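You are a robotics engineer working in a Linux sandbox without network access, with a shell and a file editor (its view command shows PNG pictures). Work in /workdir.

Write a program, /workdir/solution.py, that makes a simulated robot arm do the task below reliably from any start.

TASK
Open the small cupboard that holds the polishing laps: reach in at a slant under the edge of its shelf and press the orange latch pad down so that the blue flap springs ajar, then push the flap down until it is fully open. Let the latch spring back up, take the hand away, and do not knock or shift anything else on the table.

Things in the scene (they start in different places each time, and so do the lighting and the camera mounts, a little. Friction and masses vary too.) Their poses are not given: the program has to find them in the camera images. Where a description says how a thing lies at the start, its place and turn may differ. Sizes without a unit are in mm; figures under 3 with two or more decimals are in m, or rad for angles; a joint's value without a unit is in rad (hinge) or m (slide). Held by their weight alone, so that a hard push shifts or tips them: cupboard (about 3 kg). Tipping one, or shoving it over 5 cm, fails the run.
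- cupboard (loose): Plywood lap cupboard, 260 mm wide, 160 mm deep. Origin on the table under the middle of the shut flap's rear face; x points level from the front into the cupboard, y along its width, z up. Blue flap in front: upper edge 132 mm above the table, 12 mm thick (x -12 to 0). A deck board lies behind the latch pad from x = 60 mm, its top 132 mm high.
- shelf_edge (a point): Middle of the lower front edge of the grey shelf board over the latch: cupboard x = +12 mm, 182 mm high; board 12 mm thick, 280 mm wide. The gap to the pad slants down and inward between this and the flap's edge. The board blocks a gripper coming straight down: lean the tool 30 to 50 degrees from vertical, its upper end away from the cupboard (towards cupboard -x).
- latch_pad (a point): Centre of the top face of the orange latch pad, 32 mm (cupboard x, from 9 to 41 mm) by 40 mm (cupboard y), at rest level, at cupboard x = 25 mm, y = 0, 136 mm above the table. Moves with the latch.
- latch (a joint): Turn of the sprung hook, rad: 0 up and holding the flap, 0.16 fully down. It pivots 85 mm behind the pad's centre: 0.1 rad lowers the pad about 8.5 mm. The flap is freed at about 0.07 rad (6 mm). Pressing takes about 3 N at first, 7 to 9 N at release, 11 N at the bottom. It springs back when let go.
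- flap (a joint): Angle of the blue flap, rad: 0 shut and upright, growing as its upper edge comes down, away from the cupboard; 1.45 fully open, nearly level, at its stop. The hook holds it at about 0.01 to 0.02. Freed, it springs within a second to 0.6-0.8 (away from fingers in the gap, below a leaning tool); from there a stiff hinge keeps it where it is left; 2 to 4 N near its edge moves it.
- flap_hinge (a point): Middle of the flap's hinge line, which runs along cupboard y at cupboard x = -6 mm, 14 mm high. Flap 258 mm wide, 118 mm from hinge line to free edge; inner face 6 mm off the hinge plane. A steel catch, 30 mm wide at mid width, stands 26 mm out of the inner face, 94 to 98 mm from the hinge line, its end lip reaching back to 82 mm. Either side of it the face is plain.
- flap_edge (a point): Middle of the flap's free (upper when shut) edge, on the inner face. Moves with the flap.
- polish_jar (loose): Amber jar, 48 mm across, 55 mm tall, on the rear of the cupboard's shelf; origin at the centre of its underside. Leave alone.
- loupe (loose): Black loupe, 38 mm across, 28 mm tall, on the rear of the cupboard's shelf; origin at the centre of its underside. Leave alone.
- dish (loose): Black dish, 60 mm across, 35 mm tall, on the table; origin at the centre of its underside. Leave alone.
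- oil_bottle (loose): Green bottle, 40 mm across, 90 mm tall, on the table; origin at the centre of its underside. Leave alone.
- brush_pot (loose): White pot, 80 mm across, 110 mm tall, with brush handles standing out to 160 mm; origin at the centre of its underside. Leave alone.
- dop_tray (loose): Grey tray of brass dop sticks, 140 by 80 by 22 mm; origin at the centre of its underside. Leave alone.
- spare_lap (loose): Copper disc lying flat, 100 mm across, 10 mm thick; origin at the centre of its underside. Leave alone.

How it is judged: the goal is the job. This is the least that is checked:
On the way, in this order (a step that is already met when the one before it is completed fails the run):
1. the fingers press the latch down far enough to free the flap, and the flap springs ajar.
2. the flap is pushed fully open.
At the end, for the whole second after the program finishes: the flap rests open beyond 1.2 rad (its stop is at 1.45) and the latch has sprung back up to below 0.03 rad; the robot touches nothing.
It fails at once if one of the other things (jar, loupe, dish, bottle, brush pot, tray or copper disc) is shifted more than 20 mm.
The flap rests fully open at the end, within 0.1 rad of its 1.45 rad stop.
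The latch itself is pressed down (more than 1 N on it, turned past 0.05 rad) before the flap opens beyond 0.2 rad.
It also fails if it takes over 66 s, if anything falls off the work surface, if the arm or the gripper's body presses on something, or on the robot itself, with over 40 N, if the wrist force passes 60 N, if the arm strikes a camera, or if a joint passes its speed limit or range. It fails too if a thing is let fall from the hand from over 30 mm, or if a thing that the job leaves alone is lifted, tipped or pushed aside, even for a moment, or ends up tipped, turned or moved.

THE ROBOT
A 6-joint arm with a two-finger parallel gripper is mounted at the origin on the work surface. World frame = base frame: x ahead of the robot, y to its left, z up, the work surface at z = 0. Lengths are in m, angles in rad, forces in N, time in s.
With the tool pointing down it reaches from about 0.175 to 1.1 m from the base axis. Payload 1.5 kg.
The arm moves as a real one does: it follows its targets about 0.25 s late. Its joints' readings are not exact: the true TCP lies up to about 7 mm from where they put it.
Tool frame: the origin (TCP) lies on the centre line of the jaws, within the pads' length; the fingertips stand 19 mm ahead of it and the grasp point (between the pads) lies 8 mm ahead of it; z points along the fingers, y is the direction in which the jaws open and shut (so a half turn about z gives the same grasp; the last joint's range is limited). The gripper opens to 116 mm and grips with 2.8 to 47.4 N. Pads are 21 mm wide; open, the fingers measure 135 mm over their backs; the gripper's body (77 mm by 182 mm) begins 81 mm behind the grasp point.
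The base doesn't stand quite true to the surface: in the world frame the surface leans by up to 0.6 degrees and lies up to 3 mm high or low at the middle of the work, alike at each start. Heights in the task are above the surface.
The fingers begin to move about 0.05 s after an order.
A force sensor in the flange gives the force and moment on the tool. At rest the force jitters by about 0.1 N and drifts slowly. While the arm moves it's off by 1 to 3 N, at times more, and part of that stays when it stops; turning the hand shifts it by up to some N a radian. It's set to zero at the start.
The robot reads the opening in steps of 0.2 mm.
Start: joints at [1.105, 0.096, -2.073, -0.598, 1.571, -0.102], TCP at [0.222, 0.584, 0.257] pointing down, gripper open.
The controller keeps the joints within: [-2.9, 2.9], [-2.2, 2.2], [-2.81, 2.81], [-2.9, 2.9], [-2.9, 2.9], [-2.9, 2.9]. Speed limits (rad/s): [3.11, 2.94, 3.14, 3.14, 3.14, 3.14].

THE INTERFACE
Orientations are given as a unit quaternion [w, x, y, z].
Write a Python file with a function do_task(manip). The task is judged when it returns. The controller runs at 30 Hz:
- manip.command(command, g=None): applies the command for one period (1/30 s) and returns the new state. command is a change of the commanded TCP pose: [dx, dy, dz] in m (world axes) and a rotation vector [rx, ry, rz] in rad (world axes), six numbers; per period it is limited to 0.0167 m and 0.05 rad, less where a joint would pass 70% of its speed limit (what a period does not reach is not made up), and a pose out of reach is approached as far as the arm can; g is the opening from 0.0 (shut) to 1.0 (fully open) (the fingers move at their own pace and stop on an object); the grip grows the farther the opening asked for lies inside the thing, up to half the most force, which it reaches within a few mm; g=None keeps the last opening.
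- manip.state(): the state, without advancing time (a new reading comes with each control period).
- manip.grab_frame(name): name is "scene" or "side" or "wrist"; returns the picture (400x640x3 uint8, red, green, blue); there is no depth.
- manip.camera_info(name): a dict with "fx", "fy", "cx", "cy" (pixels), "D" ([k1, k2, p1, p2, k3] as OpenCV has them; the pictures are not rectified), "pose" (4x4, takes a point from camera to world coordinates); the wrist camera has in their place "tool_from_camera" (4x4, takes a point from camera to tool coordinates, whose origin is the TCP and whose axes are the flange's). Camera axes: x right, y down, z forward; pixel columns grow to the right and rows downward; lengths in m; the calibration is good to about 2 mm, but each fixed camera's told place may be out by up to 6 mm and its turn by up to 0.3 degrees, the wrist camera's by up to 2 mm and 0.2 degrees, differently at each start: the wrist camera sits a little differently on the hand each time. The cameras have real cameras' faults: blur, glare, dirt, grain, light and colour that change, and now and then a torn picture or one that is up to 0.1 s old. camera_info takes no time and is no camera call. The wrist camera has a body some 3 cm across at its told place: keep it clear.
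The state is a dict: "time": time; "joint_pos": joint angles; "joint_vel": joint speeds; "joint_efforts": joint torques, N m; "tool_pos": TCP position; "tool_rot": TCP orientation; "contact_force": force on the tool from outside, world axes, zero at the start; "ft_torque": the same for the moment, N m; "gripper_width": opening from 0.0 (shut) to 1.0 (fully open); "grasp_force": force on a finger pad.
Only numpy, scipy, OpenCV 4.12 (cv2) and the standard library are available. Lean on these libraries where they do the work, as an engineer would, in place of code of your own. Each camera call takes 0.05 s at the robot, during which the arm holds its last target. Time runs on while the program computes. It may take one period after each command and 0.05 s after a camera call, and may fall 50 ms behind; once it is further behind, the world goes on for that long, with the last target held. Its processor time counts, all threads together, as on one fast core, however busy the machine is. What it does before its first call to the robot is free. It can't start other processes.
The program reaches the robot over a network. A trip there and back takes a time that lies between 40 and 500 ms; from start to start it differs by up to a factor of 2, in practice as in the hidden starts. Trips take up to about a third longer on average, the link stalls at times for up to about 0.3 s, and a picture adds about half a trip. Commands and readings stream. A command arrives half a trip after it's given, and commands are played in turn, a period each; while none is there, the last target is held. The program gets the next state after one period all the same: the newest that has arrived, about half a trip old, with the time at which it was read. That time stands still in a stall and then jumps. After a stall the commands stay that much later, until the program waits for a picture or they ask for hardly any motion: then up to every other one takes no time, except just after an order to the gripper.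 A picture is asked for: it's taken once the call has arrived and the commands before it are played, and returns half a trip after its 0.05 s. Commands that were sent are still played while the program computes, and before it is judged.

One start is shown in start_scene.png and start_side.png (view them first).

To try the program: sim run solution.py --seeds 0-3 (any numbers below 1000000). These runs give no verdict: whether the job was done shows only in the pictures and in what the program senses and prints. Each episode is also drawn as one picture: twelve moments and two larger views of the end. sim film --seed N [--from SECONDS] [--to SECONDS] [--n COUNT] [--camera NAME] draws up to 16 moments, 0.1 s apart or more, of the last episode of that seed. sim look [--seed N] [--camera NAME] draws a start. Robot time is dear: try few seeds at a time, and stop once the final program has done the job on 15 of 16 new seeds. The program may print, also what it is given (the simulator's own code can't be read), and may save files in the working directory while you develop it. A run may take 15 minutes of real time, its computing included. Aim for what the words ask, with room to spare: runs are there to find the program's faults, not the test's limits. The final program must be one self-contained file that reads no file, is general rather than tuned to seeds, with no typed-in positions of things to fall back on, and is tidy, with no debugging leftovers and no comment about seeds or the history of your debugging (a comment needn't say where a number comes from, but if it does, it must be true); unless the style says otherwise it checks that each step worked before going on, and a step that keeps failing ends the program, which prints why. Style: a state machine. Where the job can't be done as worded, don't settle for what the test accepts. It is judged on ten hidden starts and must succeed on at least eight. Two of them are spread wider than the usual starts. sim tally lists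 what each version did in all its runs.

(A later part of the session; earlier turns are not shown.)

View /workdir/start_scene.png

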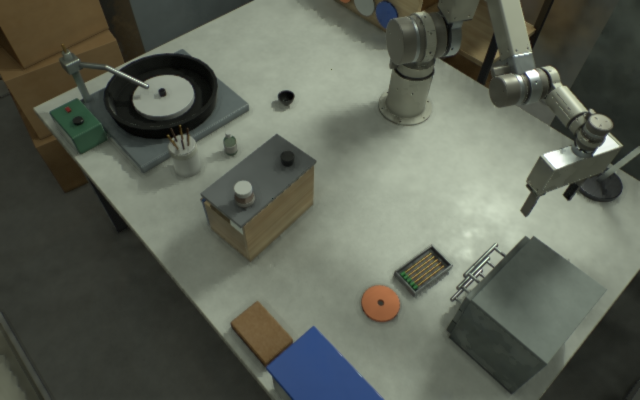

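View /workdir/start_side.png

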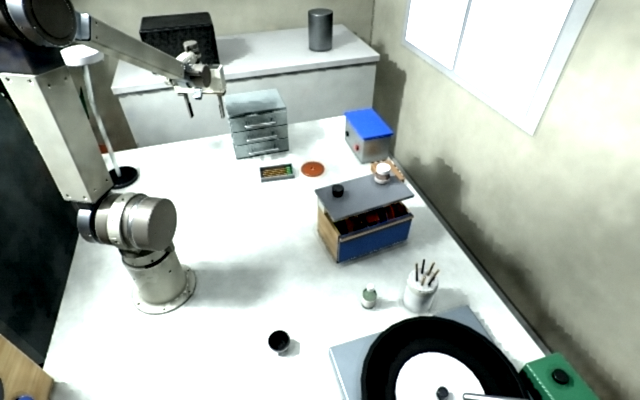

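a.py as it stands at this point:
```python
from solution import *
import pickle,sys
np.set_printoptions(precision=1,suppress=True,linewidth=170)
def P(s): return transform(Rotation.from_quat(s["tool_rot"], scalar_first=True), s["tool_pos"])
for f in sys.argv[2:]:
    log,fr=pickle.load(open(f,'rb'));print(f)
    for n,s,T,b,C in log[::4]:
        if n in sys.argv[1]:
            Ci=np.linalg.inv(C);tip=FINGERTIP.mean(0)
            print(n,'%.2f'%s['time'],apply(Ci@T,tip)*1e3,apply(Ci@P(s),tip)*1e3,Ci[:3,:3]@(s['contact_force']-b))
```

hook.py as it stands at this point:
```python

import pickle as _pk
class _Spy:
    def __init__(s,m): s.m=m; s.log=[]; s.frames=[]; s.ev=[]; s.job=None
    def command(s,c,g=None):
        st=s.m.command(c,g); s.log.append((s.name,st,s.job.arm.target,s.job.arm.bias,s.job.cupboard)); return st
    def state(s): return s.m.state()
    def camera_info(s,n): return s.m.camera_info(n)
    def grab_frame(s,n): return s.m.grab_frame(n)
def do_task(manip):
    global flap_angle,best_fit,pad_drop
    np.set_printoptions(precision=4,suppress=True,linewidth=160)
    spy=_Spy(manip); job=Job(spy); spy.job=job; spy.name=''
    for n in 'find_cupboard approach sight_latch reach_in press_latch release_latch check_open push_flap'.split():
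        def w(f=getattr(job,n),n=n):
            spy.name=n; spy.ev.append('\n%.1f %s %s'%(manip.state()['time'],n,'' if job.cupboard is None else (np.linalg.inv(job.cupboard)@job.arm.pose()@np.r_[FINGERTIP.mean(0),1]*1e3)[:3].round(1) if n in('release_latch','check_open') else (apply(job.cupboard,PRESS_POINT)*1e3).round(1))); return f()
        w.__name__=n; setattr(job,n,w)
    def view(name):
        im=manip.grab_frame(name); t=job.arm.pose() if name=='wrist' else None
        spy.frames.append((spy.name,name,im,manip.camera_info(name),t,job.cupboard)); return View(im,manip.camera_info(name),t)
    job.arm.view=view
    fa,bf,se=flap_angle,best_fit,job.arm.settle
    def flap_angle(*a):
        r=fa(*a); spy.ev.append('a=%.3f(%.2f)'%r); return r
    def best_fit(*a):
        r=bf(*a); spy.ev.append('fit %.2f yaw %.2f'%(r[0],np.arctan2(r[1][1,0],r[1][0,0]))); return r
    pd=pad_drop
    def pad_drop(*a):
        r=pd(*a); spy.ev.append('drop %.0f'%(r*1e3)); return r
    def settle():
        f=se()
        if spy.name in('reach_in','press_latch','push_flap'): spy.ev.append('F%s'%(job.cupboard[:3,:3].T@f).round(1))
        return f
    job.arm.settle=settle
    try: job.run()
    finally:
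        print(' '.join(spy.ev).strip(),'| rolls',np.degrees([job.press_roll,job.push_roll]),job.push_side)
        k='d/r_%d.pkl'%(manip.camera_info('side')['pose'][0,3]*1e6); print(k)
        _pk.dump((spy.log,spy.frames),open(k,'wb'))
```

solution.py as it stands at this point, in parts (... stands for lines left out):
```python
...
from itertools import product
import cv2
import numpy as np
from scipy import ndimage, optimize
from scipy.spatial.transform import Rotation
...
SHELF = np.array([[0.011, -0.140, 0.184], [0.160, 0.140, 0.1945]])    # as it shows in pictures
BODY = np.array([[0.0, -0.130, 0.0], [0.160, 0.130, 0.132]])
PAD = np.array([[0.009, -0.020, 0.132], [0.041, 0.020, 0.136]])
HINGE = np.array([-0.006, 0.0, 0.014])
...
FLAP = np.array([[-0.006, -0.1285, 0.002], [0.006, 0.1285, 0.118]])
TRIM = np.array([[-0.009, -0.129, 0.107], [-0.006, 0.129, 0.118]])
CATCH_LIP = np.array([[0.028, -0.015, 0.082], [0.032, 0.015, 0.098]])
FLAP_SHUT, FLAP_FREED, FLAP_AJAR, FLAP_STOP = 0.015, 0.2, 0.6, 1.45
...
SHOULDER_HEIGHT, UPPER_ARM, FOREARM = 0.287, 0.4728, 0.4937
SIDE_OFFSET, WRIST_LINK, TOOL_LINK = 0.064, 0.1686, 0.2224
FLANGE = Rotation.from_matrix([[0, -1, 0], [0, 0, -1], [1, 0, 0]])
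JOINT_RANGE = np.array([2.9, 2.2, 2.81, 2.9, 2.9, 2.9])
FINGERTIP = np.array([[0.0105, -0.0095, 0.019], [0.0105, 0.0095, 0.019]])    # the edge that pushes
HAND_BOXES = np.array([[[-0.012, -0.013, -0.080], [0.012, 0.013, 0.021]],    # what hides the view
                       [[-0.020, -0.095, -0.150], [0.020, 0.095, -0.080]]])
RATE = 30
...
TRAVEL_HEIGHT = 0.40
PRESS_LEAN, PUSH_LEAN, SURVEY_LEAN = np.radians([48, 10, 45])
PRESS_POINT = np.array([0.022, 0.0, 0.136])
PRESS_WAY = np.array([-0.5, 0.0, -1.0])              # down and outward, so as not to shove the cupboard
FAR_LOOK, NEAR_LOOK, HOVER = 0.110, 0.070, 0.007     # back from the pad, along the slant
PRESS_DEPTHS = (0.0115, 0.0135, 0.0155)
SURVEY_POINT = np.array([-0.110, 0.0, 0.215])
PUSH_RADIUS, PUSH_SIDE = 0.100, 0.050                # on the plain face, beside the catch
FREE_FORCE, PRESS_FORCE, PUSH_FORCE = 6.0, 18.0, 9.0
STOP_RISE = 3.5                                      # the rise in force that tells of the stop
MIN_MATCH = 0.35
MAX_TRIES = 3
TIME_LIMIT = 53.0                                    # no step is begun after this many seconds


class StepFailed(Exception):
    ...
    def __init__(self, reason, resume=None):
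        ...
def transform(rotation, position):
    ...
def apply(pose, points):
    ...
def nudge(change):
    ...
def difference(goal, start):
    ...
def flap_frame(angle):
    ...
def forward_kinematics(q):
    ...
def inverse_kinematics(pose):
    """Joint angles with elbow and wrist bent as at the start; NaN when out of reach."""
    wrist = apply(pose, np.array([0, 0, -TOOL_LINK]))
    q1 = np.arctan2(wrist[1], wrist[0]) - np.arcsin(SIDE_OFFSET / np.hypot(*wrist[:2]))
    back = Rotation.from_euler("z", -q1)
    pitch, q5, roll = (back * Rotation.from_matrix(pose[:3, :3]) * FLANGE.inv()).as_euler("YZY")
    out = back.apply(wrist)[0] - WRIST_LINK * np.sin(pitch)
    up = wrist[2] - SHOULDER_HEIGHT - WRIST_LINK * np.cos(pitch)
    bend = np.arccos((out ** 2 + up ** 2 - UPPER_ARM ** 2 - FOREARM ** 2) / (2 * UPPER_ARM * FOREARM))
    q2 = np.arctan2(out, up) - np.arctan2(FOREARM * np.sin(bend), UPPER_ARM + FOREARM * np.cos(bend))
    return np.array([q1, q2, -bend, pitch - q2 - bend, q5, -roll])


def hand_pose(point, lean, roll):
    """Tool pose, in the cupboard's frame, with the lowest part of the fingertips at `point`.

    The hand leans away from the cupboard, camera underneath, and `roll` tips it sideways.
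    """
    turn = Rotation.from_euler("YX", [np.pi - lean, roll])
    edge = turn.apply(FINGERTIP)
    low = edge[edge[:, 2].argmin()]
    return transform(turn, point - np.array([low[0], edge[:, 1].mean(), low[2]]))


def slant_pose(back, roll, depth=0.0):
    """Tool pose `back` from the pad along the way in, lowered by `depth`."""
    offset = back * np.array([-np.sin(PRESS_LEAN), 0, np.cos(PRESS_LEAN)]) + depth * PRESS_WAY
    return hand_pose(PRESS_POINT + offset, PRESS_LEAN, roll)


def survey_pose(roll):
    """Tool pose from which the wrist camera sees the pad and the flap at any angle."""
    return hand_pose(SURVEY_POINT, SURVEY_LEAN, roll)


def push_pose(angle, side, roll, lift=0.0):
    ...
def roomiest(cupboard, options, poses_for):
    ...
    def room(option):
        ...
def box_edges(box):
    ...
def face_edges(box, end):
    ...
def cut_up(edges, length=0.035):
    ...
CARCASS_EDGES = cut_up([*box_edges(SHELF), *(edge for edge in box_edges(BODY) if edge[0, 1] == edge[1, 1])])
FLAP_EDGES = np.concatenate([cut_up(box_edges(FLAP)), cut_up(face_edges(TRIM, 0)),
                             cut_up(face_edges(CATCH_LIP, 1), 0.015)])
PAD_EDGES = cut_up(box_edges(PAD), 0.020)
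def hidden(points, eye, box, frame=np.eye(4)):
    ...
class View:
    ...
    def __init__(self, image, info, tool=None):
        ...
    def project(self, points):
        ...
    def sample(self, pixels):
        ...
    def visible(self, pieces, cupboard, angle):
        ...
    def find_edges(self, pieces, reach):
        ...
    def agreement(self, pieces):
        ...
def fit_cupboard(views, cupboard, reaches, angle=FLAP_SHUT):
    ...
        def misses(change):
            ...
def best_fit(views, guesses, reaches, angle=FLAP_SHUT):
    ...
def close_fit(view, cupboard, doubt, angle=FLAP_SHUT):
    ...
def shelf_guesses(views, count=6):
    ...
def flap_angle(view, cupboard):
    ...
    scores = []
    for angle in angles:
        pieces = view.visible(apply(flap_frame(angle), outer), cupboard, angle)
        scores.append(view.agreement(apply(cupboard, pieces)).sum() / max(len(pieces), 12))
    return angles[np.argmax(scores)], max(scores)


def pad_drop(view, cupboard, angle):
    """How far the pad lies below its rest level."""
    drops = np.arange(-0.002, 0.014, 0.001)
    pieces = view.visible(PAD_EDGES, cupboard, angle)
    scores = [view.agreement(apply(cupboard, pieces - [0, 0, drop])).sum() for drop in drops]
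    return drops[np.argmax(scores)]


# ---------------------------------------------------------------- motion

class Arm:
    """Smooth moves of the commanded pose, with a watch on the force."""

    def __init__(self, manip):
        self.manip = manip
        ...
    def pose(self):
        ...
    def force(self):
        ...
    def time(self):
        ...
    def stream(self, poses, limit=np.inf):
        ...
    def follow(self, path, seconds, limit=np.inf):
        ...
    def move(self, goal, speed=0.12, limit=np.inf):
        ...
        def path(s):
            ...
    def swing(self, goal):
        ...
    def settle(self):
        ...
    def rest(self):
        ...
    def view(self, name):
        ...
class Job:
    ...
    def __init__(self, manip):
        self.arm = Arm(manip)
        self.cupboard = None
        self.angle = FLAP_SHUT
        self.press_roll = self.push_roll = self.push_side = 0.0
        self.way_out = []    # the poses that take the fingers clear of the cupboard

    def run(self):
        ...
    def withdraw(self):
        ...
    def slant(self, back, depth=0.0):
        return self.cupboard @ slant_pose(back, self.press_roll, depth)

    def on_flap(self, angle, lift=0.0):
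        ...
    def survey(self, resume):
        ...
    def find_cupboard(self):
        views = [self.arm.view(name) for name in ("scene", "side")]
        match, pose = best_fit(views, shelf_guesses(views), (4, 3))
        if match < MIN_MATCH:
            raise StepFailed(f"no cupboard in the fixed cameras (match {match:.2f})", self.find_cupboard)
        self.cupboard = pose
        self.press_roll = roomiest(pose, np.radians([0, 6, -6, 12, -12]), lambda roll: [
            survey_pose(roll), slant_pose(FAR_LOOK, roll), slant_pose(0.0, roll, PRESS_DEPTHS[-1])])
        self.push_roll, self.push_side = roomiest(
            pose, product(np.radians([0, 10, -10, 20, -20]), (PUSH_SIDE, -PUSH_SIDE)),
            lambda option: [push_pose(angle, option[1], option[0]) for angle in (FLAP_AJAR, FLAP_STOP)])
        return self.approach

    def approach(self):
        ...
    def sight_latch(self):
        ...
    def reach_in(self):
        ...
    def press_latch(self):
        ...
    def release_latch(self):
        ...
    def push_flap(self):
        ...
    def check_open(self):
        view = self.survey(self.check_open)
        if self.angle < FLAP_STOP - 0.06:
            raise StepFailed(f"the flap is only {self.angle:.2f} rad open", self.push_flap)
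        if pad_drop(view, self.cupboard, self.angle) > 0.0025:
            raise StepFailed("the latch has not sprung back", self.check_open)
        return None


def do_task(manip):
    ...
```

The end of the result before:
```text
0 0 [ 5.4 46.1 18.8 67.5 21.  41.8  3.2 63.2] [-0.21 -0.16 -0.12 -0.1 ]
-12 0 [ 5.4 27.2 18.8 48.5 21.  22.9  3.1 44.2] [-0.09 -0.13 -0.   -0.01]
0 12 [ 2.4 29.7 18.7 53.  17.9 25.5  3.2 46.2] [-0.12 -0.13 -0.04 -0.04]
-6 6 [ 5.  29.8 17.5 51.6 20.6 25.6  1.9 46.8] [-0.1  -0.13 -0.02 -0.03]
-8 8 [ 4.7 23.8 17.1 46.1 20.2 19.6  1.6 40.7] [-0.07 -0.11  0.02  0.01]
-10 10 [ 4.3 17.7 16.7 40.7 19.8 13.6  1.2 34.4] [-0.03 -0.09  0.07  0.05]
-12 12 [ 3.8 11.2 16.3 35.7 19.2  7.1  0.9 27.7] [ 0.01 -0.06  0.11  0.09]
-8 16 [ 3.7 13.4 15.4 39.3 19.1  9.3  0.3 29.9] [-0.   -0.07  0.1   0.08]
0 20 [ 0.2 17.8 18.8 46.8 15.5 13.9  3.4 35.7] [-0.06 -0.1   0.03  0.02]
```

```bash
cd /workdir; python3 - <<'E'
s=open('solution.py').read()
def rep(a,b,n=1):
    global s
    assert s.count(a)==n,(a,s.count(a))
    s=s.replace(a,b)
rep("def hand_pose(point, lean, roll):","def hand_pose(point, lean, roll, swivel=0.0):")
rep("""camera underneath, and `roll` tips it sideways.
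""","""camera underneath. `roll` tips it sideways and
    `swivel` turns it about the vertical; both serve only to spare the joints.
""")
rep('Rotation.from_euler("YX", [np.pi - lean, roll])','Rotation.from_euler("ZYX", [swivel, np.pi - lean, roll])')
rep("def slant_pose(back, roll, depth=0.0):","def slant_pose(back, skew, depth=0.0):")
rep("PRESS_LEAN, roll)","PRESS_LEAN, -skew, skew)")
rep("def survey_pose(roll):","def survey_pose(skew):")
rep("SURVEY_LEAN, roll)","SURVEY_LEAN, -skew, skew)")
rep('''np.radians([0, 6, -6, 12, -12]), lambda roll: [
            survey_pose(roll), slant_pose(FAR_LOOK, roll), slant_pose(0.0, roll, PRESS_DEPTHS[-1])])''','''np.radians([0, 5, -5, 10, -10]), lambda skew: [
            survey_pose(skew), slant_pose(FAR_LOOK, skew), slant_pose(0.0, skew, PRESS_DEPTHS[-1])])''')
rep("np.radians([0, 10, -10, 20, -20])","np.radians([0, 10, -10])")
s=s.replace("self.press_roll","self.skew")
rep("    bend = np.arccos((out ** 2 + up ** 2 - UPPER_ARM ** 2 - FOREARM ** 2) / (2 * UPPER_ARM * FOREARM))\n","""    cosine = (out ** 2 + up ** 2 - UPPER_ARM ** 2 - FOREARM ** 2) / (2 * UPPER_ARM * FOREARM)
    bend = np.arccos(cosine) if abs(cosine) <= 1 else np.nan
""")
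i=s.index("def pad_drop");j=s.index("# ---------------------------------------------------------------- motion")
s=s[:i]+'''def pad_is_up(view, cupboard, angle):
    """Whether the pad's outline fits its rest level about as well as any lower one."""
    pieces = view.visible(PAD_EDGES, cupboard, angle)
    drops = np.arange(-0.001, 0.014, 0.001)
    scores = np.array([view.agreement(apply(cupboard, pieces - [0, 0, drop])).sum() for drop in drops])
    return scores[drops < 0.0015].max() >= 0.85 * scores.max()


'''+s[j:]
rep("if pad_drop(view, self.cupboard, self.angle) > 0.0025:","if not pad_is_up(view, self.cupboard, self.angle):")
open('solution.py','w').write(s)
h=open('hook.py').read()
h=h.replace("pad_drop","pad_is_up").replace("'drop %.0f'%(r*1e3)","'up %s'%r").replace("job.press_roll","job.skew")
open('hook.py','w').write(h)
E
cat > e2.py <<'E'
from solution import *
import pickle,glob
for f in sorted(glob.glob('d/r_*')+glob.glob('old/r_*')):
    log,fr=pickle.load(open(f,'rb'))
    st,n,im,ci,t,C=fr[-1];v=View(im,ci,t);a=flap_angle(v,C)[0];C=close_fit(v,C,.004,a)[1]
    print(f,[bool(pad_is_up(v,C@nudge([0,0,d,0,0,0]),a)) for d in (0,.003,.005,.008)])
E
python3 e2.py
(cat solution.py hook.py; cat <<'E'
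_r=roomiest
def roomiest(c,o,p):
    o=list(o); return o[3] if np.ndim(o[0])==0 else (np.radians(-10),-PUSH_SIDE)
E
) > dev.py; sim run dev.py --seeds 11,26 | grep -v drawn
(cat solution.py hook.py; cat <<'E'
_p=Job.press_latch; _n=[0]; _D=PRESS_DEPTHS
def _q(self):
    global PRESS_DEPTHS
    PRESS_DEPTHS=_D if _n[0] else (0.002,); _n[0]+=1
    return _p(self)
Job.press_latch=_q
E
) > dev2.py; sim run dev2.py --seeds 27
```

```text
d/r_256099.pkl [True, False, False, False]
d/r_260507.pkl [True, True, False, False]
d/r_264072.pkl [True, False, False, False]
d/r_268775.pkl [True, False, False, False]
d/r_275466.pkl [True, True, False, False]
d/r_281919.pkl [True, False, False, False]
d/r_286520.pkl [True, True, False, False]
d/r_288989.pkl [True, False, False, False]
old/r_253475.pkl [True, False, False, False]
old/r_271480.pkl [True, False, False, False]
old/r_272065.pkl [True, True, False, False]
old/r_287120.pkl [True, True, False, False]
seed 11: ran (38.11 s, 1.64 s of it while the program computed)
  peaks (forces smoothed over 0.04 s; joint_speed as a share of its limit): {'wrist_N': 13.12, 'joint_speed': 0.26}
  printed:
    Done: the flap rests at 1.44 rad and the hand is clear.
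    0.0 find_cupboard  fit 0.59 yaw 1.33 
    0.8 approach [403.7 220.6 132.5] 
    7.9 sight_latch [403.7 220.6 132.5] fit 0.61 yaw 1.32 fit 0.61 yaw 1.32 fit 0.57 yaw 1.32 fit 0.58 yaw 1.32 
    10.9 reach_in [402.2 224.3 129.7] F[-0.1  0.4 -0.1] 
    13.9 press_latch [402.2 224.3 129.7] F[-3.8 -0.7  9.6] a=0.625(0.42) 
    17.3 release_latch [ 17.2  -0.1 127.8] a=0.763(0.66) fit 0.58 yaw 1.32 fit 0.58 yaw 1.31 a=0.763(0.66) 
    21.1 push_flap [402.3 224.3 129.9] F[3.2 0.6 0.8] F[ 1.5 -1.6  1.7] 
    32.2 check_open [-104.4  -50.    35. ] a=1.438(0.52) fit 0.58 yaw 1.32 fit 0.58 yaw 1.32 a=1.438(0.57) up True | rolls [ 10. -10.] -0.05
    d/r_278671.pkl
seed 26: ran (38.58 s, 1.47 s of it while the program computed)
  peaks (forces smoothed over 0.04 s; joint_speed as a share of its limit): {'wrist_N': 12.02, 'joint_speed': 0.26}
  printed:
    Done: the flap rests at 1.45 rad and the hand is clear.
    0.0 find_cupboard  fit 0.63 yaw 2.02 
    1.0 approach [450.6 107.1 127.1] 
    8.0 sight_latch [450.6 107.1 127.1] fit 0.56 yaw 2.01 fit 0.57 yaw 2.01 fit 0.54 yaw 2.01 fit 0.54 yaw 2.01 
    10.8 reach_in [447.4 102.  131.2] F[ 0.3 -0.1  0.1] 
    13.8 press_latch [447.4 102.  131.2] F[-3.1  4.7  9.1] a=0.613(0.41) 
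    17.2 release_latch [ 16.1  -0.6 126.3] a=0.725(0.51) fit 0.57 yaw 2.00 fit 0.57 yaw 2.00 a=0.738(0.50) 
    20.7 push_flap [447.9 102.  131.5] F[-1.3 -0.1 -0.1] F[2.  0.4 1.6] 
    32.6 check_open [-104.7  -50.    33.6] a=1.450(0.52) fit 0.56 yaw 2.00 fit 0.56 yaw 2.01 a=1.450(0.52) up True | rolls [ 10. -10.] -0.05
    d/r_256502.pkl
2 run
seed 27: ran (48.96 s, 2.44 s of it while the program computed)
  peaks (forces smoothed over 0.04 s; joint_speed as a share of its limit): {'wrist_N': 18.68, 'joint_speed': 0.21}
  printed:
    Trying again after press_latch: the flap did not spring under a press of 9.2 N
    Trying again after release_latch: the flap is still shut
    Done: the flap rests at 1.45 rad and the hand is clear.
    0.0 find_cupboard  fit 0.57 yaw 1.23 
    0.9 approach [495.6 109.3 127.9] 
    8.6 sight_latch [495.6 109.3 127.9] fit 0.61 yaw 1.23 fit 0.61 yaw 1.23 fit 0.59 yaw 1.23 fit 0.59 yaw 1.23 
    11.5 reach_in [491.3 106.2 128.8] F[-0.  -0.2 -0.2] 
    14.5 press_latch [491.3 106.2 128.8] F[-10.5   1.6   9.1] a=0.013(0.59) 
    17.9 release_latch [-18.    0.6 174. ] a=0.000(0.71) fit 0.63 yaw 1.23 fit 0.63 yaw 1.23 a=0.000(0.71) 
    20.2 sight_latch [491.5 105.7 128.9] fit 0.62 yaw 1.23 fit 0.62 yaw 1.24 fit 0.59 yaw 1.24 fit 0.59 yaw 1.24 
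    23.8 reach_in [491.6 106.3 128.7] F[-0.3  0.3  0.1] 
    26.7 press_latch [491.6 106.3 128.7] F[-10.4   0.2  11. ] a=0.375(0.29) 
    29.4 release_latch [ 21.1  -1.  130.1] a=0.650(0.54) fit 0.61 yaw 1.23 fit 0.61 yaw 1.24 a=0.650(0.53) 
    33.1 push_flap [491.9 106.3 129.1] F[-0.7  0.  -0.3] F[ 2.6 -1.2  1.9] 
    43.1 check_open [-103.9  -49.7   35.2] a=1.450(0.61) fit 0.62 yaw 1.23 fit 0.62 yaw 1.23 a=1.450(0.61) up True | rolls [0. 0.] -0.05
    d/r_251165.pkl
seed 27 drawn, picture: /workdir/pics/film_35_27.png
1 run
```

```bash
cd /workdir; python3 a.py press_latch d/r_251165.pkl
```

```text
d/r_251165.pkl
press_latch 14.56 [ 16.9   0.  140.6] [ 16.9   1.6 139.7] [-0.1 -0.1 -0.3]
press_latch 14.69 [ 18.4  -0.  139.6] [ 17.    1.5 139.7] [-0.   0.1 -0. ]
press_latch 14.82 [ 20.9   0.  138. ] [ 17.3   0.5 140.2] [ 0.1  0.3 -0. ]
press_latch 14.96 [ 22.4  -0.  137. ] [ 18.6   0.1 139.7] [-0.2  0.5 -0.5]
press_latch 15.09 [ 22.4   0.  136.8] [ 20.4  -0.2 138.6] [-6.2  2.6  5.7]
press_latch 15.22 [ 22.   0. 136.] [ 21.5  -0.6 137.9] [-7.2  1.8  6.3]
press_latch 15.36 [ 21.5  -0.  135. ] [ 22.   -0.8 137.4] [-8.2  2.6  7.1]
press_latch 15.49 [ 21.1   0.  134.2] [ 22.   -0.9 136.8] [-8.7  2.3  7.2]
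press_latch 15.84 [ 21.   0. 134.] [ 21.9  -0.9 135.3] [-11.    1.7   9.3]
press_latch 15.97 [ 21.   0. 134.] [ 21.9  -0.9 135.1] [-10.1   1.6   9. ]
press_latch 16.11 [ 21.   0. 134.] [ 21.9  -0.9 135. ] [-10.7   1.6   9.2]
press_latch 16.52 [ 21.5   0.  135. ] [ 21.9  -0.9 135. ] [-10.7   1.8   9.5]
press_latch 16.66 [ 23.  -0. 138.] [ 21.9  -0.9 135. ] [-10.6   1.5   9.1]
press_latch 16.79 [ 21.6  -0.  139.2] [ 21.9  -0.9 135. ] [-10.8   1.6   9.3]
press_latch 16.93 [ 17.4  -0.  142.7] [ 22.   -1.  135.6] [-6.3  2.6  6.3]
press_latch 17.06 [ 11.    0.  148.2] [ 22.   -0.4 137.1] [ 0.3 -2.7  2.8]
press_latch 17.19 [  3.    0.  154.9] [ 20.6   0.9 140.5] [0.3 0.4 0.2]
press_latch 17.32 [ -5.7  -0.  162.3] [ 14.7  -0.6 147. ] [0.5 0.5 0.1]
press_latch 17.46 [-14.2   0.  169.4] [  7.2  -1.6 153.8] [ 0.5  0.3 -0.1]
press_latch 17.59 [-21.5   0.  175.6] [ -1.   -1.7 160.7] [ 0.6 -0.4  0.3]
press_latch 17.72 [-26.8  -0.  180.1] [ -8.6  -1.1 166.9] [ 0.7  0.5 -0.5]
press_latch 17.86 [-29.7   0.  182.5] [-16.4   0.2 172.9] [ 0.1  0.9 -0.4]
press_latch 26.78 [ 16.9  -0.  140.6] [ 16.9   1.4 139.9] [-0.1 -0.2  0. ]
press_latch 26.92 [ 18.4  -0.  139.6] [ 17.    1.4 139.8] [-0.  0.  0.]
press_latch 27.05 [ 20.9   0.  138. ] [ 17.3   1.3 139.7] [-0.1  0.1  0. ]
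press_latch 27.18 [ 22.4   0.  137. ] [ 18.6   0.4 139.5] [ 0.2 -0.2  0. ]
press_latch 27.32 [ 22.5   0.  136.9] [ 20.4  -0.2 138.6] [-5.9  2.   5.6]
press_latch 27.45 [ 22.3   0.  136.6] [ 21.6  -0.7 138. ] [-6.7  1.5  6.5]
press_latch 27.58 [ 22.    0.  136.1] [ 22.1  -0.8 137.7] [-6.7  1.8  6.5]
press_latch 27.72 [ 21.7   0.  135.3] [ 22.2  -0.9 137.4] [-7.   1.3  6.7]
press_latch 27.85 [ 21.2   0.  134.4] [ 22.2  -0.9 137. ] [-6.8  1.3  7. ]
press_latch 27.98 [ 20.7   0.  133.3] [ 22.2  -1.  136.4] [-9.1  1.4  8.1]
press_latch 28.12 [ 20.1   0.  132.1] [ 22.2  -1.  135.8] [-9.7  1.2  8.6]
press_latch 28.25 [ 19.5   0.  130.9] [ 22.1  -1.  135. ] [-11.2   0.4   9.7]
press_latch 28.38 [ 18.8   0.  129.7] [ 22.1  -1.  134.1] [-12.7   0.1  10.8]
press_latch 28.52 [ 18.2  -0.  128.5] [ 22.   -0.9 133.1] [-14.2  -0.4  11.8]
press_latch 28.87 [ 18.1   0.  128.2] [ 21.3  -1.  130.5] [-10.4  -0.1  10.8]
press_latch 29.00 [ 18.1   0.  128.2] [ 21.1  -1.  130.2] [-10.4   0.2  10.9]
```

```bash
cd /workdir; sed -i 's/= 6.0, 18.0, 9.0/= 6.0, 25.0, 9.0/' solution.py; python3 -m pyflakes solution.py; awk 'length>118' solution.py; sed -n 1,60p solution.py; sed -n '/^class Job/,$p' solution.py
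```

```text
"""Open the lap cupboard: press its latch from under the shelf, then push the flap down.

The cupboard is found by fitting a wire model to the edges in the pictures, first in the
fixed cameras and then, from close by, in the wrist camera. The shut fingers are the tool.
Lengths are in m, angles in rad, forces in N. Poses are 4x4 matrices.
"""
from itertools import product

import cv2
import numpy as np
from scipy import ndimage, optimize
from scipy.spatial.transform import Rotation

# The cupboard in its own frame; a box is its lowest and its highest corner.
SHELF = np.array([[0.011, -0.140, 0.184], [0.160, 0.140, 0.1945]])    # as it shows in pictures
BODY = np.array([[0.0, -0.130, 0.0], [0.160, 0.130, 0.132]])
PAD = np.array([[0.009, -0.020, 0.132], [0.041, 0.020, 0.136]])
HINGE = np.array([-0.006, 0.0, 0.014])
# The flap in the hinge's frame: x out of its inner face, z towards its free edge.
FLAP = np.array([[-0.006, -0.1285, 0.002], [0.006, 0.1285, 0.118]])
TRIM = np.array([[-0.009, -0.129, 0.107], [-0.006, 0.129, 0.118]])
CATCH_LIP = np.array([[0.028, -0.015, 0.082], [0.032, 0.015, 0.098]])
FLAP_SHUT, FLAP_FREED, FLAP_AJAR, FLAP_STOP = 0.015, 0.2, 0.6, 1.45

# The arm: link lengths and ranges, and the shut hand in the tool frame.
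SHOULDER_HEIGHT, UPPER_ARM, FOREARM = 0.287, 0.4728, 0.4937
SIDE_OFFSET, WRIST_LINK, TOOL_LINK = 0.064, 0.1686, 0.2224
FLANGE = Rotation.from_matrix([[0, -1, 0], [0, 0, -1], [1, 0, 0]])
JOINT_RANGE = np.array([2.9, 2.2, 2.81, 2.9, 2.9, 2.9])
FINGERTIP = np.array([[0.0105, -0.0095, 0.019], [0.0105, 0.0095, 0.019]])    # the edge that pushes
HAND_BOXES = np.array([[[-0.012, -0.013, -0.080], [0.012, 0.013, 0.021]],    # what hides the view
                       [[-0.020, -0.095, -0.150], [0.020, 0.095, -0.080]]])
RATE = 30

# The way the job is done.
TRAVEL_HEIGHT = 0.40
PRESS_LEAN, PUSH_LEAN, SURVEY_LEAN = np.radians([48, 10, 45])
PRESS_POINT = np.array([0.022, 0.0, 0.136])
PRESS_WAY = np.array([-0.5, 0.0, -1.0])              # down and outward, so as not to shove the cupboard
FAR_LOOK, NEAR_LOOK, HOVER = 0.110, 0.070, 0.007     # back from the pad, along the slant
PRESS_DEPTHS = (0.0115, 0.0135, 0.0155)
SURVEY_POINT = np.array([-0.110, 0.0, 0.215])
PUSH_RADIUS, PUSH_SIDE = 0.100, 0.050                # on the plain face, beside the catch
FREE_FORCE, PRESS_FORCE, PUSH_FORCE = 6.0, 25.0, 9.0
STOP_RISE = 3.5                                      # the rise in force that tells of the stop
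MIN_MATCH = 0.35
MAX_TRIES = 3
TIME_LIMIT = 53.0                                    # no step is begun after this many seconds


class StepFailed(Exception):
    """A step did not work; `resume` is the state from which to try again."""

    def __init__(self, reason, resume=None):
        super().__init__(reason)
        self.resume = resume


# ---------------------------------------------------------------- geometry

class Job:
    """The state machine. Each state is a method that returns the next state, or None at the end."""

    def __init__(self, manip):
        self.arm = Arm(manip)
        self.cupboard = None
        self.angle = FLAP_SHUT
        self.skew = self.push_roll = self.push_side = 0.0
        self.way_out = []    # the poses that take the fingers clear of the cupboard

    def run(self):
        state, failures = self.find_cupboard, {}
        while state is not None:
            try:
                if self.arm.time() > TIME_LIMIT:
                    raise StepFailed("out of time")
                state = state()
            except StepFailed as failure:
                name = state.__name__
                failures[name] = failures.get(name, 0) + 1
                self.withdraw()
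                if failure.resume is None or failures[name] >= MAX_TRIES:
                    print(f"Giving up in {name}: {failure}")
                    return
                print(f"Trying again after {name}: {failure}")
                state = failure.resume
        print(f"Done: the flap rests at {self.angle:.2f} rad and the hand is clear.")

    def withdraw(self):
        while self.way_out:
            self.arm.move(self.way_out.pop(0), 0.06)

    def slant(self, back, depth=0.0):
        return self.cupboard @ slant_pose(back, self.skew, depth)

    def on_flap(self, angle, lift=0.0):
        return self.cupboard @ push_pose(angle, self.push_side, self.push_roll, lift)

    def survey(self, resume):
        """Stand back and measure the cupboard's pose and the flap's angle anew. Returns the view."""
        self.withdraw()
        self.arm.move(self.cupboard @ survey_pose(self.skew))
        self.arm.rest()
        view = self.arm.view("wrist")
        match, pose = close_fit(view, self.cupboard, 0.004, flap_angle(view, self.cupboard)[0])
        angle, flap_match = flap_angle(view, pose)
        if min(match, flap_match) < MIN_MATCH:
            raise StepFailed("the cupboard and its flap cannot be made out", resume)
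        self.cupboard, self.angle = pose, angle
        return view

    def find_cupboard(self):
        views = [self.arm.view(name) for name in ("scene", "side")]
        match, pose = best_fit(views, shelf_guesses(views), (4, 3))
        if match < MIN_MATCH:
            raise StepFailed(f"no cupboard in the fixed cameras (match {match:.2f})", self.find_cupboard)
        self.cupboard = pose
        self.skew = roomiest(pose, np.radians([0, 5, -5, 10, -10]), lambda skew: [
            survey_pose(skew), slant_pose(FAR_LOOK, skew), slant_pose(0.0, skew, PRESS_DEPTHS[-1])])
        self.push_roll, self.push_side = roomiest(
            pose, product(np.radians([0, 10, -10]), (PUSH_SIDE, -PUSH_SIDE)),
            lambda option: [push_pose(angle, option[1], option[0]) for angle in (FLAP_AJAR, FLAP_STOP)])
        return self.approach

    def approach(self):
        above, goal = self.arm.target.copy(), self.slant(FAR_LOOK)
        above[2, 3] = TRAVEL_HEIGHT
        self.arm.move(above, 0.15)
        above = goal.copy()
        above[2, 3] = TRAVEL_HEIGHT
        self.arm.swing(above)
        self.arm.move(goal, 0.15)
        self.arm.rest()
        if np.linalg.norm(difference(goal, self.arm.target)) > 0.01:
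            raise StepFailed("the hand did not arrive in front of the cupboard", self.approach)
        return self.sight_latch

    def sight_latch(self):
        """Fit the cupboard in the wrist camera from two distances; the fits must agree."""
        self.arm.move(self.slant(FAR_LOOK))
        self.arm.rest()
        match, far = close_fit(self.arm.view("wrist"), self.cupboard, 0.020)
        if match < MIN_MATCH:
            raise StepFailed(f"the wrist camera does not see the cupboard (match {match:.2f})", self.sight_latch)
        self.cupboard = far
        self.arm.move(self.slant(NEAR_LOOK))
        self.arm.rest()
        match, near = close_fit(self.arm.view("wrist"), far, 0.004)
        apart = np.linalg.norm(apply(near, PRESS_POINT) - apply(far, PRESS_POINT))
        if match < MIN_MATCH or apart > 0.003:
            raise StepFailed(f"two sightings of the pad disagree ({apart * 1000:.1f} mm)", self.sight_latch)
        self.cupboard = near
        return self.reach_in

    def reach_in(self):
        self.arm.move(self.slant(NEAR_LOOK))
        self.way_out = [self.slant(NEAR_LOOK)]
        if not self.arm.move(self.slant(HOVER), 0.03, FREE_FORCE):
            raise StepFailed("the fingers met something on the way in", self.sight_latch)
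        self.arm.bias = self.arm.bias + self.arm.settle()
        return self.press_latch

    def press_latch(self):
        """Press, a little deeper each time, until the flap is seen to spring."""
        self.way_out = [self.slant(0.0, -0.002), self.slant(NEAR_LOOK)]
        self.arm.move(self.slant(0.0, -0.001), 0.02, PRESS_FORCE)
        for depth in PRESS_DEPTHS:
            at_depth = self.arm.move(self.slant(0.0, depth), 0.007, PRESS_FORCE)
            force = self.arm.settle()[2]
            if flap_angle(self.arm.view("wrist"), self.cupboard)[0] > FLAP_FREED:
                return self.release_latch
            if not at_depth:
                break
        raise StepFailed(f"the flap did not spring under a press of {force:.1f} N", self.release_latch)

    def release_latch(self):
        self.survey(self.release_latch)
        if self.angle < FLAP_FREED:
            raise StepFailed("the flap is still shut", self.sight_latch)
        return self.push_flap

    def push_flap(self):
        """Follow the flap's arc to near its stop, then creep on until the stop is felt."""
        near_stop = FLAP_STOP - 0.09
        start = min(self.angle, near_stop) - 0.1
        self.arm.move(self.on_flap(start, 0.06))
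        self.way_out = [self.on_flap(start, 0.06)]
        self.arm.move(self.on_flap(start, 0.008), 0.06)
        self.arm.rest()
        self.arm.move(self.on_flap(start), 0.04)
        if not self.arm.follow(lambda s: self.on_flap(start + s * (near_stop - start)), 3.0, PUSH_FORCE):
            raise StepFailed("the flap met resistance before its stop", self.check_open)
        self.way_out = [self.on_flap(near_stop), self.on_flap(near_stop, 0.09)]
        drag = np.linalg.norm(self.arm.settle())
        creep = np.arange(near_stop, FLAP_STOP + 0.1, 0.02 / RATE)
        if self.arm.stream(map(self.on_flap, creep), min(max(drag, 3.0) + STOP_RISE, PUSH_FORCE)):
            raise StepFailed("the flap's stop was not felt", self.check_open)
        return self.check_open

    def check_open(self):
        view = self.survey(self.check_open)
        if self.angle < FLAP_STOP - 0.06:
            raise StepFailed(f"the flap is only {self.angle:.2f} rad open", self.push_flap)
        if not pad_is_up(view, self.cupboard, self.angle):
            raise StepFailed("the latch has not sprung back", self.check_open)
        return None


def do_task(manip):
    Job(manip).run()
```

```bash
cd /workdir; sim run solution.py --seeds 100-107 ; sim run solution.py --seeds 108-115
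```

```text
seed 100: ran (38.51 s, 1.67 s of it while the program computed)
  peaks (forces smoothed over 0.04 s; joint_speed as a share of its limit): {'wrist_N': 14.2, 'joint_speed': 0.21}
  printed:
    Done: the flap rests at 1.45 rad and the hand is clear.
seed 101: ran (39.53 s, 1.62 s of it while the program computed)
  peaks (forces smoothed over 0.04 s; joint_speed as a share of its limit): {'wrist_N': 15.9, 'joint_speed': 0.24}
  printed:
    Done: the flap rests at 1.44 rad and the hand is clear.
seed 102: ran (37.2 s, 1.41 s of it while the program computed)
  peaks (forces smoothed over 0.04 s; joint_speed as a share of its limit): {'wrist_N': 13.96, 'joint_speed': 0.27}
  printed:
    Done: the flap rests at 1.44 rad and the hand is clear.
seed 103: ran (38.2 s, 1.62 s of it while the program computed)
  peaks (forces smoothed over 0.04 s; joint_speed as a share of its limit): {'wrist_N': 18.57, 'joint_speed': 0.31}
  printed:
    Done: the flap rests at 1.45 rad and the hand is clear.
seed 104: ran (39.08 s, 1.76 s of it while the program computed)
  peaks (forces smoothed over 0.04 s; joint_speed as a share of its limit): {'wrist_N': 12.99, 'joint_speed': 0.26}
  printed:
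    Done: the flap rests at 1.44 rad and the hand is clear.
seed 105: ran (38.53 s, 1.55 s of it while the program computed)
  peaks (forces smoothed over 0.04 s; joint_speed as a share of its limit): {'wrist_N': 17.66, 'joint_speed': 0.21}
  printed:
    Done: the flap rests at 1.45 rad and the hand is clear.
seed 106: ran (38.57 s, 1.56 s of it while the program computed)
  peaks (forces smoothed over 0.04 s; joint_speed as a share of its limit): {'wrist_N': 17.98, 'joint_speed': 0.23}
  printed:
    Done: the flap rests at 1.45 rad and the hand is clear.
seed 107: ran (38.72 s, 1.68 s of it while the program computed)
  peaks (forces smoothed over 0.04 s; joint_speed as a share of its limit): {'wrist_N': 16.7, 'joint_speed': 0.29}
  printed:
    Done: the flap rests at 1.44 rad and the hand is clear.
seed 100 drawn, picture: /workdir/pics/film_43_100.png
seed 101 drawn, picture: /workdir/pics/film_43_101.png
seed 102 drawn, picture: /workdir/pics/film_43_102.png
seed 103 drawn, picture: /workdir/pics/film_43_103.png
seed 104 drawn, picture: /workdir/pics/film_43_104.png
seed 105 drawn, picture: /workdir/pics/film_43_105.png
seed 106 drawn, picture: /workdir/pics/film_43_106.png
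seed 107 drawn, picture: /workdir/pics/film_43_107.png
8 run
seed 108: ran (39.51 s, 1.78 s of it while the program computed)
  peaks (forces smoothed over 0.04 s; joint_speed as a share of its limit): {'wrist_N': 14.6, 'joint_speed': 0.24}
  printed:
    Done: the flap rests at 1.46 rad and the hand is clear.
seed 109: ran (37.52 s, 1.62 s of it while the program computed)
  peaks (forces smoothed over 0.04 s; joint_speed as a share of its limit): {'wrist_N': 14.98, 'joint_speed': 0.26}
  printed:
    Done: the flap rests at 1.44 rad and the hand is clear.
seed 110: ran (38.41 s, 1.75 s of it while the program computed)
  peaks (forces smoothed over 0.04 s; joint_speed as a share of its limit): {'wrist_N': 15.43, 'joint_speed': 0.25}
  printed:
    Done: the flap rests at 1.44 rad and the hand is clear.
seed 111: ran (38.06 s, 1.62 s of it while the program computed)
  peaks (forces smoothed over 0.04 s; joint_speed as a share of its limit): {'wrist_N': 15.78, 'joint_speed': 0.3}
  printed:
    Done: the flap rests at 1.44 rad and the hand is clear.
seed 112: ran (38.02 s, 1.58 s of it while the program computed)
  peaks (forces smoothed over 0.04 s; joint_speed as a share of its limit): {'wrist_N': 17.63, 'joint_speed': 0.2}
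  printed:
    Done: the flap rests at 1.45 rad and the hand is clear.
seed 113: ran (36.08 s, 1.48 s of it while the program computed)
  peaks (forces smoothed over 0.04 s; joint_speed as a share of its limit): {'wrist_N': 15.95, 'joint_speed': 0.24}
  printed:
    Done: the flap rests at 1.44 rad and the hand is clear.
seed 114: ran (38.19 s, 1.57 s of it while the program computed)
  peaks (forces smoothed over 0.04 s; joint_speed as a share of its limit): {'wrist_N': 14.54, 'joint_speed': 0.28}
  printed:
    Done: the flap rests at 1.46 rad and the hand is clear.
seed 115: ran (38.13 s, 2.1 s of it while the program computed)
  peaks (forces smoothed over 0.04 s; joint_speed as a share of its limit): {'wrist_N': 20.68, 'joint_speed': 0.29}
  printed:
    Trying again after check_open: the latch has not sprung back
    Done: the flap rests at 1.44 rad and the hand is clear.
seed 108 drawn, picture: /workdir/pics/film_51_108.png
seed 109 drawn, picture: /workdir/pics/film_51_109.png
seed 110 drawn, picture: /workdir/pics/film_51_110.png
seed 111 drawn, picture: /workdir/pics/film_51_111.png
seed 112 drawn, picture: /workdir/pics/film_51_112.png
seed 113 drawn, picture: /workdir/pics/film_51_113.png
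seed 114 drawn, picture: /workdir/pics/film_51_114.png
seed 115 drawn, picture: /workdir/pics/film_51_115.png
8 run
```

```bash
cd /workdir; python3 - <<'E'
import cv2,glob,numpy as np
F=sorted(glob.glob('pics/film_*_1[01][0-9].png'),key=lambda f:f[-7:]);A=[];B=[]
for f in F:
    im=cv2.imread(f);a=im[0:225,0:300];b=im[450:675,900:1200]
    g=lambda x:cv2.cvtColor(x,cv2.COLOR_BGR2GRAY)
    o=cv2.resize(np.dstack([g(b),g(b),g(a)])[40:215,50:270],None,fx=2,fy=2,interpolation=cv2.INTER_CUBIC)
    w=cv2.resize(im[675:,:600][:330,80:520],(440,330))
    for x,L in((o,A),(w,B)): cv2.putText(x,f[-7:-4],(5,20),0,.7,(0,255,255),2);L.append(x)
for n,L in(('m.png',A),('p.png',B)): cv2.imwrite(n,np.vstack([np.hstack(L[k:k+4]) for k in range(0,16,4)]))
E
sim tally | tail -15
```

View /workdir/m.png

View /workdir/p.png

```text
version 1, probe.py: 1 runs, on seeds 0; peak wrist force 0 N, highest fall 0 mm, largest shift of a thing to be left alone 0 mm
version 2, probe.py: 12 runs, on seeds 0-11; peak wrist force 0 N, highest fall 0 mm, largest shift of a thing to be left alone 0 mm
version 3, probe.py: 4 runs, on seeds 1,4,6-7; peak wrist force 1 N, highest fall 0 mm, largest shift of a thing to be left alone 0 mm
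version 4, dev.py: 3 runs, on seeds 0,4,7; peak wrist force 30 N, highest fall 0 mm, largest shift of a thing to be left alone 4 mm
version 5, dev.py: 4 runs, on seeds 1,4,6-7; peak wrist force 18 N, highest fall 0 mm, largest shift of a thing to be left alone 2 mm
version 6, dev.py: 8 runs, on seeds 8,10,20-25; peak wrist force 19 N, highest fall 0 mm, largest shift of a thing to be left alone 2 mm
version 7, dev.py: 2 runs, on seeds 11,26; peak wrist force 13 N, highest fall 0 mm, largest shift of a thing to be left alone 0 mm
version 8, dev2.py: 1 runs, on seeds 27; peak wrist force 19 N, highest fall 0 mm, largest shift of a thing to be left alone 0 mm
version 9, solution.py as it stands: 16 runs, on seeds 100-115; peak wrist force 21 N, highest fall 0 mm, largest shift of a thing to be left alone 2 mm
```

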